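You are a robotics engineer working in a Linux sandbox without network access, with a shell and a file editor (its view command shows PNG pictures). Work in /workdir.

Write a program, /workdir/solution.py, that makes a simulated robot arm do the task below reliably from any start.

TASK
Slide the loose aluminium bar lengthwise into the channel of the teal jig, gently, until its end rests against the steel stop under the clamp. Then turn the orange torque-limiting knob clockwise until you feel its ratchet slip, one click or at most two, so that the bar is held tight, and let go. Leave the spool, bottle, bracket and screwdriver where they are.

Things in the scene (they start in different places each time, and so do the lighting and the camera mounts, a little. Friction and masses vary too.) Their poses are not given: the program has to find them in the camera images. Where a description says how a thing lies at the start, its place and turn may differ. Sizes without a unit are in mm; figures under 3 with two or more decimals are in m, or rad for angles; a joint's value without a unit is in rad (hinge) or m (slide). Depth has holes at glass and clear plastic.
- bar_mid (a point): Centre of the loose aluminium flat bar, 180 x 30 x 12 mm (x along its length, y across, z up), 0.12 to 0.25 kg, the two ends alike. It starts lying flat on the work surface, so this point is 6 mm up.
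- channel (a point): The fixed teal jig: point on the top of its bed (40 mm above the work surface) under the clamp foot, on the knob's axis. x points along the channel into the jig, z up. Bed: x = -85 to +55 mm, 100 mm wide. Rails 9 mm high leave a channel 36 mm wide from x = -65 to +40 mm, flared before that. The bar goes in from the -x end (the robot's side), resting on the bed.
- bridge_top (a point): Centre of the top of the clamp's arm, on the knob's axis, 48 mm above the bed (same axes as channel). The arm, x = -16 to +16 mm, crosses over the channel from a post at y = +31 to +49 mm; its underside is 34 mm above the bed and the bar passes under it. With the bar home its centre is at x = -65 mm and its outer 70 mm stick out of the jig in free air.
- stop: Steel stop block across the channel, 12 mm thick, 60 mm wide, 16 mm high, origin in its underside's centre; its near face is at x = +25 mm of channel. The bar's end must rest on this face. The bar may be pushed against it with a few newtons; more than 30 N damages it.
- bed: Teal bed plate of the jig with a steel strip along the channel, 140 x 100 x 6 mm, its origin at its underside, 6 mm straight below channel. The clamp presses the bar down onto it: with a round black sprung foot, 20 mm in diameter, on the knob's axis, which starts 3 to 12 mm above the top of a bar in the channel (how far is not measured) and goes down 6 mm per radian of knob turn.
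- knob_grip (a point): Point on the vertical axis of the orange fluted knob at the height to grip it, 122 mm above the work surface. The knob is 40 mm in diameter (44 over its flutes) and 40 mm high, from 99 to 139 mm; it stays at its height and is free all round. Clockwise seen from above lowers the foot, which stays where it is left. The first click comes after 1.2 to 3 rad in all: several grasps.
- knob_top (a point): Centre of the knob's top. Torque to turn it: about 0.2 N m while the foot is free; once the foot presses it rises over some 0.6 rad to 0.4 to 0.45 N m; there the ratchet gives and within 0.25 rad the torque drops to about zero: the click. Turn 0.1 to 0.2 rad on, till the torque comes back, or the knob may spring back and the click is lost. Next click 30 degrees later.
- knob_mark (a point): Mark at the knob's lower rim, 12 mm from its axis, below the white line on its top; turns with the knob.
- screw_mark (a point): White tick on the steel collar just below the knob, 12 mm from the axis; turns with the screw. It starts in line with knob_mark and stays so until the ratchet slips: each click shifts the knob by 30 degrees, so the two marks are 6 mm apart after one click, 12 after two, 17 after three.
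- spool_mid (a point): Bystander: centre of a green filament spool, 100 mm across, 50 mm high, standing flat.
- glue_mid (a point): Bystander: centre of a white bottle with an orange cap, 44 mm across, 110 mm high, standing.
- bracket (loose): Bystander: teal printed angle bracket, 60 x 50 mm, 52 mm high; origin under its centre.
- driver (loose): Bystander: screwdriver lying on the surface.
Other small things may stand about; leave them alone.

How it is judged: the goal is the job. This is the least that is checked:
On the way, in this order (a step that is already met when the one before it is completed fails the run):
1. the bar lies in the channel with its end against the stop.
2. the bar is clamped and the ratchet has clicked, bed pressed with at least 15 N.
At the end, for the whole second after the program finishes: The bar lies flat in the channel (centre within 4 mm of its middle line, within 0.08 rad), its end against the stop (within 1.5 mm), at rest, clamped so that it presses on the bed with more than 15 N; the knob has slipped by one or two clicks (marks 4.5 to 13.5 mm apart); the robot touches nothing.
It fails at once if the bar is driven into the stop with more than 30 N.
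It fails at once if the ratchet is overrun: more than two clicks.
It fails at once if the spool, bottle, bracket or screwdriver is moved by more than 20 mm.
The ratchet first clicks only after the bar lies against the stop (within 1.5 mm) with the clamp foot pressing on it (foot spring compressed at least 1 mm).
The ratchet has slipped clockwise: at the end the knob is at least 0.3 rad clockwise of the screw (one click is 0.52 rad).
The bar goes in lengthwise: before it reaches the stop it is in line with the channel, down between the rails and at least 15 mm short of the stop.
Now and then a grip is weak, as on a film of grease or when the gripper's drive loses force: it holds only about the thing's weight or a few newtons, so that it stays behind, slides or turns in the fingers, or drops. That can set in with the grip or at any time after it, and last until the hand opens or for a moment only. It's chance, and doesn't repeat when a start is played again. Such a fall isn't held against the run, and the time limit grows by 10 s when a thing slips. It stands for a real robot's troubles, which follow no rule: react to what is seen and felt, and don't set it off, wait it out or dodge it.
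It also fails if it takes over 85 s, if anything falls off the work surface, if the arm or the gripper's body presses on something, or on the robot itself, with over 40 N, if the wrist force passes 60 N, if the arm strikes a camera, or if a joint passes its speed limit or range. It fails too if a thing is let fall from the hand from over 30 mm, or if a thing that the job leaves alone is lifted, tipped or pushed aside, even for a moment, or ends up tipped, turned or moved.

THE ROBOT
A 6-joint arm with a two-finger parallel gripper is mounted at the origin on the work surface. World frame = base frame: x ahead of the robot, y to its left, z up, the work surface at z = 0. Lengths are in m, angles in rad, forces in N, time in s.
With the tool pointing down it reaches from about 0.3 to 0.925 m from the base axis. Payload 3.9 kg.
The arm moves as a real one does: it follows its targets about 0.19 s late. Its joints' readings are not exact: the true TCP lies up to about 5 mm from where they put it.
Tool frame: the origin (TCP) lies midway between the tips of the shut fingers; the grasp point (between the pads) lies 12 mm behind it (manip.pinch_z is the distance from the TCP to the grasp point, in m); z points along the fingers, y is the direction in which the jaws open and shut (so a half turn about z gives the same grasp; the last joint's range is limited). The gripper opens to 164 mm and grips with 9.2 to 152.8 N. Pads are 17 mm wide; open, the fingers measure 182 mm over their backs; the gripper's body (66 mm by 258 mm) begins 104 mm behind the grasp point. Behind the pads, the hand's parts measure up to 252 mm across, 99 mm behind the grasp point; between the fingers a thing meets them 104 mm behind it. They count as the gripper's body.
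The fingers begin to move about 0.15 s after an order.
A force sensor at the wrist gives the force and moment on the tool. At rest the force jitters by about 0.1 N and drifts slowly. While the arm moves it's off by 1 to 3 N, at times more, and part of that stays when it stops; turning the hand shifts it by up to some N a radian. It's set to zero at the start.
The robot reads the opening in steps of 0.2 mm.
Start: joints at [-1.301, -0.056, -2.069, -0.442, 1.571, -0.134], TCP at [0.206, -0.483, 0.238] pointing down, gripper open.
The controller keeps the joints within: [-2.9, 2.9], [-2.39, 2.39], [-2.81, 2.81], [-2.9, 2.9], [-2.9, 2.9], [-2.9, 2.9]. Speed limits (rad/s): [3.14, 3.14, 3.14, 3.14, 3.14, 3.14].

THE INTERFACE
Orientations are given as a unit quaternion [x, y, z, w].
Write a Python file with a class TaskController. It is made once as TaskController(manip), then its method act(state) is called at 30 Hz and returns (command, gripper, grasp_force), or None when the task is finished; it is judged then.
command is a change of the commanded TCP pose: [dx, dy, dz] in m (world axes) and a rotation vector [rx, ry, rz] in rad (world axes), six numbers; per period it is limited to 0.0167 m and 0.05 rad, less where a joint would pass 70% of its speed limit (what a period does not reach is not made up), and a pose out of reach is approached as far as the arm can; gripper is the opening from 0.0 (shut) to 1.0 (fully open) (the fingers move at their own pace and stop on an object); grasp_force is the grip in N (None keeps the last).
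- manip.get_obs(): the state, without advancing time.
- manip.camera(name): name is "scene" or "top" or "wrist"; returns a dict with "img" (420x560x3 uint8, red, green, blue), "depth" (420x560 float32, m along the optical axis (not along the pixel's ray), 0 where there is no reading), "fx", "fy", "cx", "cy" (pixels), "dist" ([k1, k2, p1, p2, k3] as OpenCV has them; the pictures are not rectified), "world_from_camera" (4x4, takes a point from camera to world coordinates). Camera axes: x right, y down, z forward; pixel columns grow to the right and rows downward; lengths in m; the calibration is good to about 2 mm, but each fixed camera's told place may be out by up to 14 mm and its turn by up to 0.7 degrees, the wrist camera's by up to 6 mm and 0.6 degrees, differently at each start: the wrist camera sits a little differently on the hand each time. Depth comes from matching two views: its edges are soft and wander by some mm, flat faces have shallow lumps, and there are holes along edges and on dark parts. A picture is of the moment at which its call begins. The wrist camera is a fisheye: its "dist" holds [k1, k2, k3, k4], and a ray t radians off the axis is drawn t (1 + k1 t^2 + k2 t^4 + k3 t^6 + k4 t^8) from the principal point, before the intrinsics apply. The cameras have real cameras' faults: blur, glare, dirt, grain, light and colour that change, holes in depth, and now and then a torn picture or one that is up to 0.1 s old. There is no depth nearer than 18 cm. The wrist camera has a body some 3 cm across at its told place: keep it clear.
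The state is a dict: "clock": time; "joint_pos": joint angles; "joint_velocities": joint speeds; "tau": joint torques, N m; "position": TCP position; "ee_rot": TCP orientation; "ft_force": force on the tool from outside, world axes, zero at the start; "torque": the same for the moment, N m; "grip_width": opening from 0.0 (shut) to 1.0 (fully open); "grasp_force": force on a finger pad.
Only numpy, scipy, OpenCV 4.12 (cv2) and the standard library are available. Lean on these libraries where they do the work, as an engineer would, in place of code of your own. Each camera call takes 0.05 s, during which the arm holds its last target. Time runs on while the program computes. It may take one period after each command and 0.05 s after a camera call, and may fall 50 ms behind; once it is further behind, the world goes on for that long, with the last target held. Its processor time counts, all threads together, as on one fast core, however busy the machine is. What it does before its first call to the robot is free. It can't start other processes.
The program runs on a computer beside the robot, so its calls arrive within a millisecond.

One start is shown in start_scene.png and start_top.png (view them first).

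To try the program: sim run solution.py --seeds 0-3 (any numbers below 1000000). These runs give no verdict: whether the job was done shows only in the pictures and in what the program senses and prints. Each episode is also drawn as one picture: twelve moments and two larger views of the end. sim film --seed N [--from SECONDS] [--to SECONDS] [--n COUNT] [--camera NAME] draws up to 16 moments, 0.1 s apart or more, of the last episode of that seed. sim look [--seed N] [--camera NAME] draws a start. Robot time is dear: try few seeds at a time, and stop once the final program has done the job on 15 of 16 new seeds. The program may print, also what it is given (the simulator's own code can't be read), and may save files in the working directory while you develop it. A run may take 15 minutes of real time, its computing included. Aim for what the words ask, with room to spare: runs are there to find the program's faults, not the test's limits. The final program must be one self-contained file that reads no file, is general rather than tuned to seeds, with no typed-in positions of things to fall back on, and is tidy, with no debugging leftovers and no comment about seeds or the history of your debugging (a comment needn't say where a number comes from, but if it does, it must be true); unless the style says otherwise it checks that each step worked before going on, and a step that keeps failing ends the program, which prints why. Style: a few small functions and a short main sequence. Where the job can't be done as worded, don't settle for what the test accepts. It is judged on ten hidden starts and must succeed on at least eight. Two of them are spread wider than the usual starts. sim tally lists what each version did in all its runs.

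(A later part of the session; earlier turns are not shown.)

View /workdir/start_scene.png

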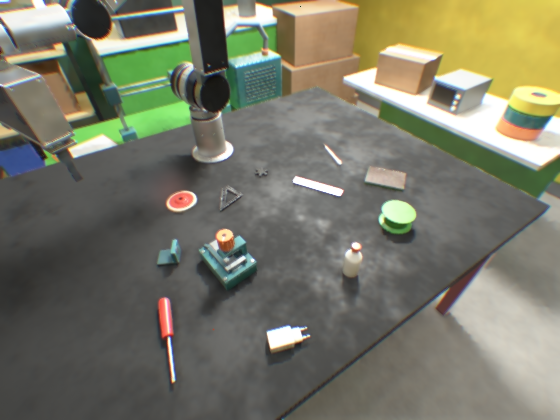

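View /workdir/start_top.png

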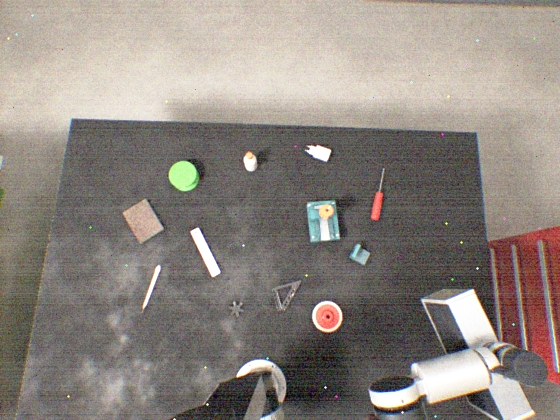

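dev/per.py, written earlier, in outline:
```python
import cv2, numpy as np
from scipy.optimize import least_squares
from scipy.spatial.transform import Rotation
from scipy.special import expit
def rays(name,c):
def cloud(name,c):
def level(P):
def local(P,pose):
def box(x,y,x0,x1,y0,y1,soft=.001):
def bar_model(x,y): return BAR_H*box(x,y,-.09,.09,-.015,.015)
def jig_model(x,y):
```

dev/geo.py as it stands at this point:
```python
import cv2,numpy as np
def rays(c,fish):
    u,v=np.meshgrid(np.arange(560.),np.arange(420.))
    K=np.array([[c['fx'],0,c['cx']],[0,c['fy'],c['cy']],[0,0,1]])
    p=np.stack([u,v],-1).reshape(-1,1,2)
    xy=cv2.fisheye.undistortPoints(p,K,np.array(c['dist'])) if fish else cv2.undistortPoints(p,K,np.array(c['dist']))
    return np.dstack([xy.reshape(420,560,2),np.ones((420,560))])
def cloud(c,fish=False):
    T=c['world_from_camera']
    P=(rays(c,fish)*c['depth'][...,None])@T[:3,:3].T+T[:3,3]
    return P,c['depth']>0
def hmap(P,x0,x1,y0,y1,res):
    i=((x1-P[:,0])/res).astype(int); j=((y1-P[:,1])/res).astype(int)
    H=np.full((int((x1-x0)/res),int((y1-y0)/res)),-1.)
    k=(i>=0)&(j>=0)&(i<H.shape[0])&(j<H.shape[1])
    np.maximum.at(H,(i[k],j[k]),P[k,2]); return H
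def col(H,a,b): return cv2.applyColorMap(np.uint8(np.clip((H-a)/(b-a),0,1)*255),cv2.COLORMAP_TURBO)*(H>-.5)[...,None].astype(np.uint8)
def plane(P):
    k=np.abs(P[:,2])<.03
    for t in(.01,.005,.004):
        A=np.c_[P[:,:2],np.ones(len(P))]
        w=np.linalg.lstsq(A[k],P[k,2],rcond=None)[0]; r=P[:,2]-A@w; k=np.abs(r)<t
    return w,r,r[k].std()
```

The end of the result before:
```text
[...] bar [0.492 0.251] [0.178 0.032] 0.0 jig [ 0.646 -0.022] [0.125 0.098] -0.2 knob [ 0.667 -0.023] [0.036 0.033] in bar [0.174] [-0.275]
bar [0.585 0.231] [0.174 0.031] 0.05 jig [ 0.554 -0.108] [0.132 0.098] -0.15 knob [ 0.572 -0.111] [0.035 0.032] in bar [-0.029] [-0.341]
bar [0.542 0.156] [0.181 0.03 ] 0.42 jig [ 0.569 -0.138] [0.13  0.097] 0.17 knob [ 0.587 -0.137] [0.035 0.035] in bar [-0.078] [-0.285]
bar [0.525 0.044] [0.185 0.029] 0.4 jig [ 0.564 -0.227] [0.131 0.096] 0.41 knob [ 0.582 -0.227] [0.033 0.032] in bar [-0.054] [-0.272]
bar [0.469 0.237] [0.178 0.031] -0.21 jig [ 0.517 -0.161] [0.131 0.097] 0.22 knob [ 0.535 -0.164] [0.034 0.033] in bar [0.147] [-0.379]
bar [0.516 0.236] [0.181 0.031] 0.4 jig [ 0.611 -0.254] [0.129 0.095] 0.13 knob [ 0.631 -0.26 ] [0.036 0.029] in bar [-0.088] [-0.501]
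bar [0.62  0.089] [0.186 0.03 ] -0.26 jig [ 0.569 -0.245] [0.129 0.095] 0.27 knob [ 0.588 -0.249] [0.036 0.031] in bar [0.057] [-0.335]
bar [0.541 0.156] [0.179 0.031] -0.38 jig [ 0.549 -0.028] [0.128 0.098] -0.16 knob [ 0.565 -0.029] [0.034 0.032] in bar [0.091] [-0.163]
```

```bash
cd /workdir; cat > dev/ex1.py <<'E'
import sys,pickle,time
sys.path.insert(0,'/workdir/dev')
from per import *
def blobs(P,z0,z1,res=.005):
    Q=P[(P[:,2]>z0)&(P[:,2]<z1)]; ij=((Q[:,:2]+1)/res).astype(int)
    M=np.zeros((400,400),np.uint8);M[tuple(ij.T)]=1
    n,L=cv2.connectedComponents(M); l=L[tuple(ij.T)]
    return [Q[l==k] for k in np.flatnonzero(np.bincount(l)>25)]
def rect(B):
    c=B[:,:2].mean(0); w,V=np.linalg.eigh(np.cov(B[:,:2].T)); return c,np.sqrt(12*w[::-1]),np.arctan(V[1,1]/V[0,1])
def down(y): return Rotation.from_euler('z',y)*Rotation.from_euler('x',np.pi)
class TaskController:
    def __init__(s,m):
        s.m=m; s.g=s.main(); s.log=[]; s.pics={}; s.open=1.; s.force=20; s.tag=''
    def act(s,st):
        s.st=st
        if not s.log:
            s.p=st['position'].copy(); R=Rotation.from_quat(st['ee_rot']).as_matrix(); s.yaw=np.arctan2(R[1,0],R[0,0]); s.R=Rotation.from_quat(st['ee_rot'])
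        s.log.append(dict(st,p=s.p.copy(),yaw=s.yaw,tag=s.tag))
        try: next(s.g)
        except StopIteration:
            pickle.dump((s.log,s.pics),open('/workdir/data/e_%d.pkl'%(time.time()*1000),'wb')); return None
        return np.r_[s.dp,s.dr],s.open,s.force
    def step(s,p,yaw):
        R=down(yaw); s.dp=p-s.p; s.dr=(R*s.R.inv()).as_rotvec(); s.p=np.array(p); s.R=R; s.yaw=yaw
        yield
    def wait(s,t):
        for _ in range(int(t*30)): yield from s.step(s.p,s.yaw)
    def move(s,p,yaw,v=.25,w=.9,wait=.6):
        p=np.array(p);p0,y0=s.p,s.yaw; n=int(30*max(np.linalg.norm(p-p0)/v,abs(yaw-y0)/w,.4))
        for i in range(1,n+1):
            f=(1-np.cos(np.pi*i/n))/2; yield from s.step(p0+f*(p-p0),y0+f*(yaw-y0))
        yield from s.wait(wait)
    def pic(s,n):
        s.pics[n]=(s.st,[s.m.camera('wrist') for _ in range(3)])
        print(n,s.st['clock'],(s.st['position']-s.p).round(4),s.st['joint_pos'].round(2),s.st['ft_force'].round(2),s.st['torque'].round(3))
    def main(s):
        P,w=level(cloud('top',s.m.camera('top')))
        b=min((rect(B) for B in blobs(P,.007,.02)),key=lambda r:np.abs(r[1]-[.18,.03]).sum())
        j=min((rect(B) for B in blobs(P,.03,.15)),key=lambda r:np.abs(r[1]-[.14,.1]).sum())
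        k=min((rect(B) for B in blobs(P,.125,.15)),key=lambda r:np.abs(r[0]-j[0]).sum())
        u=np.array([np.cos(j[2]),np.sin(j[2])]); ub=np.array([np.cos(b[2]),np.sin(b[2])])
        s.pics['est']=(b,j,k)
        s.open=0.
        yield from s.move([*(k[0]-.07*u),.18],j[2]); s.pic('jig')
        s.open=.4
        yield from s.move([*(k[0]-.12*u),.10],j[2]); s.pic('jiglow')
        yield from s.move([*(k[0]-.12*u),.18],j[2],wait=0)
        yield from s.move([*(k[0]+.07*u*0),.18],j[2]); s.pic('above')
        yield from s.move([*(b[0]-.11*ub),.17],b[2],wait=0)
        yield from s.move([*(b[0]-.11*ub),.06],b[2]); s.pic('bar')
        yield from s.move([*(b[0]-.05*ub),.02],b[2]); s.pic('bar2')
        f0=s.st['ft_force'][2]; s.tag='touch'
        while s.st['ft_force'][2]-f0<3 and s.p[2]>-.012: yield from s.step(s.p-[0,0,.01/30],s.yaw)
        yield from s.wait(.6); s.pic('touch'); print(s.p)
        s.tag='close'
        yield from s.move([*s.p[:2],s.p[2]+.004],s.yaw,wait=.2)
        s.open=0;s.force=60
        yield from s.wait(1.2);s.pic('closed');s.tag='lift'
        yield from s.move([*s.p[:2],.08],s.yaw); s.pic('held')
        yield from s.move([*s.p[:2],.01],s.yaw)
E
sim run dev/ex1.py --seeds 3-4; ls pics data/e*
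```

```text
seed 3: stopped at 11.45 s: the force at the wrist passed 60 N (11.45 s)
  peaks (forces smoothed over 0.04 s; joint_speed as a share of its limit): {'wrist_N': 60.55, 'joint_speed': 0.59}
  printed:
    jig 2.4833 [-0.     -0.0006  0.0005] [-0.38 -0.03 -2.24 -0.64  1.57 -0.37] [-0.41 -0.26 -0.45] [ 0.019 -0.002 -0.004]
    jiglow 3.6333 [ 0.0005 -0.0004  0.0008] [-0.42  0.04 -2.48 -0.96  1.57 -0.42] [-0.13 -0.19 -0.46] [ 0.013 -0.001  0.003]
    above 5.25 [-0.0001 -0.0004  0.0005] [-0.33  0.12 -2.07 -0.63  1.57 -0.33] [-0.1  -0.11 -0.45] [ 0.022 -0.008 -0.007]
    bar 7.6 [ 0.0005 -0.0003  0.0039] [ 0.07 -0.03 -2.77 -1.17  1.57  0.39] [-0.25 -0.26 -0.29] [ 0.025 -0.011 -0.002]
    bar2 8.75 [ 0.     -0.0003  0.0037] [ 0.01  0.28 -2.69 -1.41  1.57  0.34] [-0.23  0.16 -0.5 ] [ 0.021 -0.008 -0.003]
seed 4: ran (17.65 s)
  peaks (forces smoothed over 0.04 s; joint_speed as a share of its limit): {'wrist_N': 51.72, 'joint_speed': 0.38}
  printed:
    jig 2.9833 [ 0.0001 -0.0005  0.0005] [-0.13  0.03 -2.17 -0.64  1.57  0.23] [0.26 0.11 0.02] [ 0.022 -0.021 -0.001]
    jiglow 4.1333 [ 0.0005 -0.0005  0.0008] [-0.11  0.11 -2.41 -0.95  1.57  0.25] [ 0.49 -0.18 -0.09] [ 0.026 -0.019  0.003]
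    above 5.75 [-0.0001 -0.0002  0.0005] [-0.16  0.18 -2.   -0.61  1.57  0.2 ] [ 0.45  0.08 -0.06] [ 0.025 -0.026  0.005]
    bar 8.2333 [ 0.0003 -0.0003  0.0009] [ 0.42  0.29 -2.36 -1.08  1.57  0.45] [ 0.79  0.2  -0.03] [ 0.04  -0.033  0.003]
    bar2 9.3833 [-0.0001 -0.0003  0.0006] [ 0.37  0.47 -2.25 -1.15  1.57  0.4 ] [ 0.33 -0.05  0.18] [ 0.028 -0.027  0.006]
    touch 12.1 [ 0.0004 -0.0003  0.002 ] [ 0.37  0.53 -2.25 -1.21  1.57  0.4 ] [-25.66 -11.36  43.01] [-2.805  7.241  0.193]
    [4.97444632e-01 2.70704715e-01 3.33333333e-04]
    closed 14.05 [ 0.0001 -0.0006  0.0004] [ 0.37  0.52 -2.25 -1.2   1.57  0.4 ] [ 0.19 -0.29 -0.89] [-0.062  0.068 -0.05 ]
    held 15.2 [-0.0001 -0.0005  0.0001] [ 0.37  0.32 -2.2  -0.95  1.57  0.4 ] [ 0.67 -0.41 -1.91] [0.03  0.062 0.006]
seed 3 drawn, picture: /workdir/pics/film_42_3.png
seed 4 drawn, picture: /workdir/pics/film_42_4.png
2 run
data/e_1799218224177.pkl

pics:
all_scene.png
all_top.png
d0.png
film_42_3.png
film_42_4.png
h.png
```

```bash
cd /workdir; cat > dev/v3.py <<'E'
import pickle,glob,sys
sys.path.insert(0,'dev')
from per import *
from geo import col,hmap
log,pics=pickle.load(open(sorted(glob.glob('data/e_*'))[-1],'rb'))
np.set_printoptions(suppress=True,linewidth=150)
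for l in log:
    if l['tag'] in('touch','close') and l['p'][2]<.006: print(round(l['clock'],2),l['tag'],(l['p'][2]*1e3).round(2),(l['position']*1e3).round(2),l['ft_force'].round(1),l['torque'].round(2),round(l['grip_width']*164,1),round(l['grasp_force'],1))
ims=[];hs=[]
for n in ('jig','jiglow','above','bar','bar2','held'):
    st,cs=pics[n]; ims.append(cv2.resize(cs[0]['img'][40:260,150:410,::-1],None,fx=2.5,fy=2.5,interpolation=cv2.INTER_CUBIC))
    d=cs[0]['depth'];P,_=__import__('geo').cloud(cs[0],True)
    H=np.where(d>0,P[...,2],-1)[40:260,150:410]
    hs.append(cv2.resize(col(H,-.01,.15 if n[:3]!='bar' else .03),None,fx=2.5,fy=2.5,interpolation=0))
    print(n,level(cloud('wrist',cs[0]))[1])
cv2.imwrite('pics/w.png',np.vstack([np.hstack(ims[:3]),np.hstack(hs[:3]),np.hstack(ims[3:]),np.hstack(hs[3:])]))
E
python3 dev/v3.py
```

View /workdir/pics/w.png

View /workdir/pics/film_42_4.png

```text
10.93 touch 6.0 [497.56 270.32   8.25] [ 0.6  0.3 -0. ] [ 0.03 -0.03  0.  ] 65.6 0.0
10.97 touch 5.67 [497.56 270.32   7.91] [0.8 0.2 0.3] [ 0.03 -0.03  0.  ] 65.6 0.0
11.0 touch 5.33 [497.56 270.31   7.58] [0.7 0.4 0.1] [ 0.03 -0.03  0.01] 65.6 0.0
11.03 touch 5.0 [497.56 270.32   7.24] [0.6 0.1 0.4] [ 0.03 -0.03  0.  ] 65.6 0.0
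11.07 touch 4.67 [497.56 270.32   6.91] [0.6 0.3 0.4] [ 0.03 -0.03  0.01] 65.6 0.0
11.1 touch 4.33 [497.55 270.31   6.57] [0.4 0.2 0.1] [ 0.03 -0.03  0.01] 65.6 0.0
11.13 touch 4.0 [497.56 270.31   6.24] [0.4 0.2 0.4] [ 0.04 -0.02  0.01] 65.6 0.0
11.17 touch 3.67 [497.57 270.29   5.91] [ 0.5 -0.1  0.3] [ 0.03 -0.03  0.01] 65.6 0.0
11.2 touch 3.33 [497.57 270.28   5.57] [ 0.5 -0.1  0.1] [ 0.02 -0.02  0.  ] 65.6 0.0
11.23 touch 3.0 [497.57 270.28   5.24] [0.3 0.  0.3] [ 0.03 -0.02  0.  ] 65.6 0.0
11.27 touch 2.67 [497.57 270.28   4.91] [0.5 0.1 0.3] [ 0.03 -0.03  0.01] 65.6 0.0
11.3 touch 2.33 [497.57 270.28   4.57] [0.3 0.  0.1] [ 0.03 -0.02 -0.  ] 65.6 0.0
11.33 touch 2.0 [497.57 270.28   4.24] [ 0.2 -0.1 -0.1] [ 0.03 -0.03 -0.  ] 65.6 0.0
11.37 touch 1.67 [497.56 270.28   3.91] [0.  0.2 0.1] [ 0.03 -0.02 -0.01] 65.6 0.0
11.4 touch 1.33 [497.57 270.28   3.57] [0.3 0.4 0.1] [ 0.03 -0.02  0.  ] 65.6 0.0
11.43 touch 1.0 [497.57 270.28   3.24] [0.4 0.2 0. ] [ 0.03 -0.03 -0.  ] 65.6 0.0
11.47 touch 0.67 [497.57 270.28   2.91] [0.7 0.  0. ] [ 0.03 -0.02  0.  ] 65.6 0.0
11.5 touch 0.33 [497.6  270.3    2.61] [-1.4 -1.2  5.6] [-0.05  0.58  0.08] 65.6 3.3
11.53 touch 0.33 [497.72 270.35   2.5 ] [-8.7 -4.2 15.8] [-0.7   2.52  0.27] 65.6 8.0
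11.57 touch 0.33 [497.77 270.37   2.42] [-15.4  -7.2  26.4] [-1.49  4.33  0.21] 65.6 13.3
11.6 touch 0.33 [497.8  270.38   2.37] [-18.8  -8.6  32.1] [-1.93  5.31  0.2 ] 65.6 16.1
11.63 touch 0.33 [497.82 270.39   2.34] [-21.1  -9.6  35.7] [-2.22  5.95  0.2 ] 65.6 17.9
11.67 touch 0.33 [497.83 270.4    2.32] [-22.4 -10.   38.1] [-2.41  6.36  0.19] 65.6 19.1
11.7 touch 0.33 [497.85 270.4    2.31] [-23.5 -10.4  39.7] [-2.54  6.64  0.19] 65.6 19.9
11.73 touch 0.33 [497.85 270.4    2.3 ] [-24.1 -10.7  40.8] [-2.63  6.84  0.19] 65.6 20.4
11.77 touch 0.33 [497.86 270.4    2.3 ] [-24.6 -11.   41.6] [-2.68  6.97  0.19] 65.6 20.8
11.8 touch 0.33 [497.86 270.41   2.29] [-25.  -11.1  42.1] [-2.72  7.05  0.19] 65.6 21.0
11.83 touch 0.33 [497.86 270.41   2.29] [-25.1 -11.2  42.3] [-2.75  7.11  0.19] 65.6 21.2
11.87 touch 0.33 [497.86 270.41   2.29] [-25.3 -11.2  42.6] [-2.77  7.17  0.2 ] 65.6 21.3
11.9 touch 0.33 [497.86 270.41   2.29] [-25.4 -11.3  42.7] [-2.78  7.18  0.19] 65.6 21.4
11.93 touch 0.33 [497.86 270.41   2.29] [-25.6 -11.3  42.9] [-2.79  7.21  0.19] 65.6 21.4
11.97 touch 0.33 [497.87 270.41   2.29] [-25.6 -11.4  42.9] [-2.8   7.22  0.19] 65.6 21.5
12.0 touch 0.33 [497.87 270.41   2.28] [-25.6 -11.3  43. ] [-2.8   7.24  0.19] 65.6 21.5
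12.03 touch 0.33 [497.87 270.41   2.28] [-25.6 -11.4  43. ] [-2.81  7.24  0.19] 65.6 21.5
12.07 touch 0.33 [497.87 270.41   2.29] [-25.6 -11.3  43.1] [-2.81  7.24  0.19] 65.6 21.5
12.1 touch 0.33 [497.87 270.41   2.29] [-25.7 -11.4  43. ] [-2.8   7.24  0.19] 65.6 21.5
12.28 close 0.4 [497.87 270.41   2.29] [-25.7 -11.3  43.1] [-2.81  7.25  0.19] 65.6 21.5
12.32 close 0.6 [497.86 270.41   2.28] [-25.7 -11.3  43.1] [-2.81  7.25  0.18] 65.6 21.5
12.35 close 0.92 [497.87 270.41   2.28] [-25.6 -11.3  43.1] [-2.81  7.25  0.19] 65.6 21.5
12.38 close 1.33 [497.87 270.41   2.28] [-25.6 -11.4  43.2] [-2.81  7.25  0.19] 65.6 21.5
12.42 close 1.82 [497.87 270.41   2.28] [-25.7 -11.3  43.1] [-2.81  7.25  0.19] 65.6 21.6
12.45 close 2.33 [497.86 270.41   2.29] [-25.  -11.   41.3] [-2.73  7.07  0.18] 65.6 20.7
12.48 close 2.85 [497.83 270.39   2.33] [-19.7  -8.7  34.3] [-2.11  5.6   0.17] 65.6 17.3
12.52 close 3.33 [497.76 270.37   2.4 ] [-12.1  -5.7  24.6] [-1.23  3.51  0.16] 65.6 12.4
12.55 close 3.75 [497.68 270.34   2.49] [-3.6 -2.1 13.6] [-0.23  1.18  0.15] 65.6 6.9
12.58 close 4.07 [497.59 270.29   2.58] [1.2 0.  5.7] [ 0.24 -0.2  -0.02] 65.6 3.0
12.62 close 4.27 [497.45 270.23   2.67] [2.2 0.8 1.8] [ 0.22 -0.43 -0.04] 65.6 0.7
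12.65 close 4.33 [497.15 270.12   2.69] [1.9 0.7 1.3] [ 0.19 -0.32 -0.04] 65.6 0.5
12.68 close 4.33 [496.85 270.     2.74] [1.3 0.3 0.3] [ 0.07 -0.11 -0.  ] 65.6 0.1
12.72 close 4.33 [496.59 269.9    2.8 ] [0.2 0.1 0. ] [ 0.02 -0.02  0.  ] 65.6 0.0
12.75 close 4.33 [496.46 269.85   2.95] [-0.  -0.1 -0. ] [ 0.02 -0.    0.  ] 65.6 0.0
12.78 close 4.33 [496.52 269.87   3.19] [ 0.5 -0.2  0.1] [ 0.02 -0.01  0.01] 65.6 0.0
12.82 close 4.33 [496.65 269.92   3.45] [0.8 0.  0.1] [ 0.03 -0.04  0.01] 65.6 0.0
12.85 close 4.33 [496.79 269.98   3.69] [ 0.5 -0.1  0.1] [ 0.03 -0.04  0.  ] 65.6 0.0
12.88 close 4.33 [496.92 270.03   3.9 ] [0.6 0.1 0. ] [ 0.03 -0.03  0.01] 65.6 0.0
12.92 close 4.33 [497.02 270.07   4.06] [ 0.4 -0.1  0.1] [ 0.03 -0.03  0.01] 65.6 0.0
12.95 close 4.33 [497.11 270.1    4.19] [ 0.3 -0.2  0.1] [ 0.03 -0.03  0.01] 65.6 0.0
12.98 close 4.33 [497.18 270.13   4.3 ] [ 0.6 -0.1  0.3] [ 0.03 -0.03  0.01] 65.6 0.0
13.02 close 4.33 [497.25 270.16   4.39] [0.4 0.1 0.2] [ 0.03 -0.03 -0.  ] 64.9 0.0
13.05 close 4.33 [497.3  270.18   4.47] [ 0.4 -0.   0.2] [ 0.03 -0.03 -0.  ] 62.5 0.0
13.08 close 4.33 [497.34 270.19   4.53] [0.4 0.1 0.1] [ 0.03 -0.03  0.  ] 58.4 0.0
13.12 close 4.33 [497.38 270.21   4.58] [ 0.4 -0.1 -0. ] [ 0.03 -0.03  0.  ] 54.2 0.0
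13.15 close 4.33 [497.41 270.22   4.62] [ 0.4 -0.1  0. ] [ 0.03 -0.03  0.  ] 49.5 0.0
13.18 close 4.33 [497.44 270.23   4.66] [ 0.6 -0.   0.1] [ 0.03 -0.03  0.  ] 44.6 0.0
13.22 close 4.33 [497.46 270.24   4.69] [0.5 0.1 0.1] [ 0.03 -0.03  0.  ] 39.6 0.0
13.25 close 4.33 [497.47 270.21   4.7 ] [-0.1 -0.1  0.4] [-0.04  0.06  0.  ] 34.7 0.2
13.28 close 4.33 [497.49 270.14   4.7 ] [ 0.9 -1.  -0.3] [-0.06 -0.14 -0.02] 29.8 3.1
13.32 close 4.33 [497.49 270.14   4.7 ] [ 0.8 -0.  -0.3] [-0.01 -0.09 -0.02] 29.3 60.0
13.35 close 4.33 [497.49 270.14   4.71] [ 0.9 -0.1 -0.5] [-0.01 -0.12 -0.02] 29.3 60.0
13.38 close 4.33 [497.49 270.14   4.7 ] [ 0.8  0.  -0.6] [-0.02 -0.13 -0.02] 29.3 60.0
13.42 close 4.33 [497.49 270.14   4.71] [ 0.9 -0.  -0.7] [-0.01 -0.13 -0.03] 29.3 60.0
13.45 close 4.33 [497.49 270.14   4.71] [ 0.9 -0.1 -0.7] [-0.02 -0.13 -0.02] 29.3 60.0
13.48 close 4.33 [497.49 270.14   4.71] [ 0.8 -0.1 -0.8] [-0.02 -0.12 -0.02] 29.3 60.0
13.52 close 4.33 [497.49 270.13   4.71] [ 0.9 -0.2 -0.8] [-0.03 -0.11 -0.02] 29.3 60.0
13.55 close 4.33 [497.5  270.14   4.71] [ 0.8 -0.2 -0.9] [-0.03 -0.1  -0.02] 29.3 60.0
13.58 close 4.33 [497.49 270.14   4.72] [ 0.8 -0.  -0.8] [-0.02 -0.09 -0.02] 29.3 60.0
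13.62 close 4.33 [497.5  270.14   4.71] [ 0.4 -0.1 -0.8] [-0.03 -0.01 -0.02] 29.3 60.0
13.65 close 4.33 [497.5  270.14   4.71] [ 0.4 -0.1 -0.9] [-0.03  0.01 -0.03] 29.3 60.0
13.68 close 4.33 [497.49 270.14   4.71] [ 0.3 -0.1 -0.8] [-0.03  0.03 -0.02] 29.3 60.0
13.72 close 4.33 [497.5  270.14   4.72] [ 0.2 -0.3 -0.8] [-0.05  0.03 -0.04] 29.8 21.7
13.75 close 4.33 [497.5  270.14   4.72] [ 0.3 -0.3 -0.9] [-0.05  0.02 -0.04] 29.8 15.7
13.78 close 4.33 [497.51 270.14   4.72] [ 0.3 -0.2 -0.9] [-0.05  0.02 -0.04] 29.8 14.5
13.82 close 4.33 [497.51 270.14   4.73] [ 0.3 -0.2 -1. ] [-0.05  0.04 -0.04] 29.8 14.3
13.85 close 4.33 [497.51 270.14   4.73] [ 0.2 -0.2 -0.9] [-0.06  0.04 -0.05] 29.8 14.2
13.88 close 4.33 [497.51 270.14   4.73] [ 0.2 -0.3 -0.8] [-0.06  0.05 -0.05] 29.8 14.2
13.92 close 4.33 [497.51 270.14   4.73] [ 0.2 -0.3 -0.8] [-0.06  0.06 -0.05] 29.8 14.2
13.95 close 4.33 [497.51 270.14   4.73] [ 0.2 -0.2 -0.8] [-0.06  0.07 -0.05] 29.8 14.2
13.98 close 4.33 [497.51 270.15   4.74] [ 0.1 -0.3 -0.8] [-0.06  0.06 -0.05] 29.8 14.2
14.02 close 4.33 [497.51 270.14   4.73] [ 0.2 -0.3 -0.8] [-0.06  0.07 -0.04] 29.8 14.2
14.05 close 4.33 [497.51 270.14   4.74] [ 0.2 -0.3 -0.9] [-0.06  0.07 -0.05] 29.8 14.2
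jig [ 0.00386877  0.00218128 -0.00368825]
jiglow [ 0.00397262  0.00230055 -0.003975  ]
above [ 0.00390307  0.00206779 -0.00377932]
bar [ 0.00263607  0.00474203 -0.00457086]
bar2 [ 0.00278388  0.00442476 -0.00473009]
held [ 0.00270727  0.00436355 -0.00441841]
```

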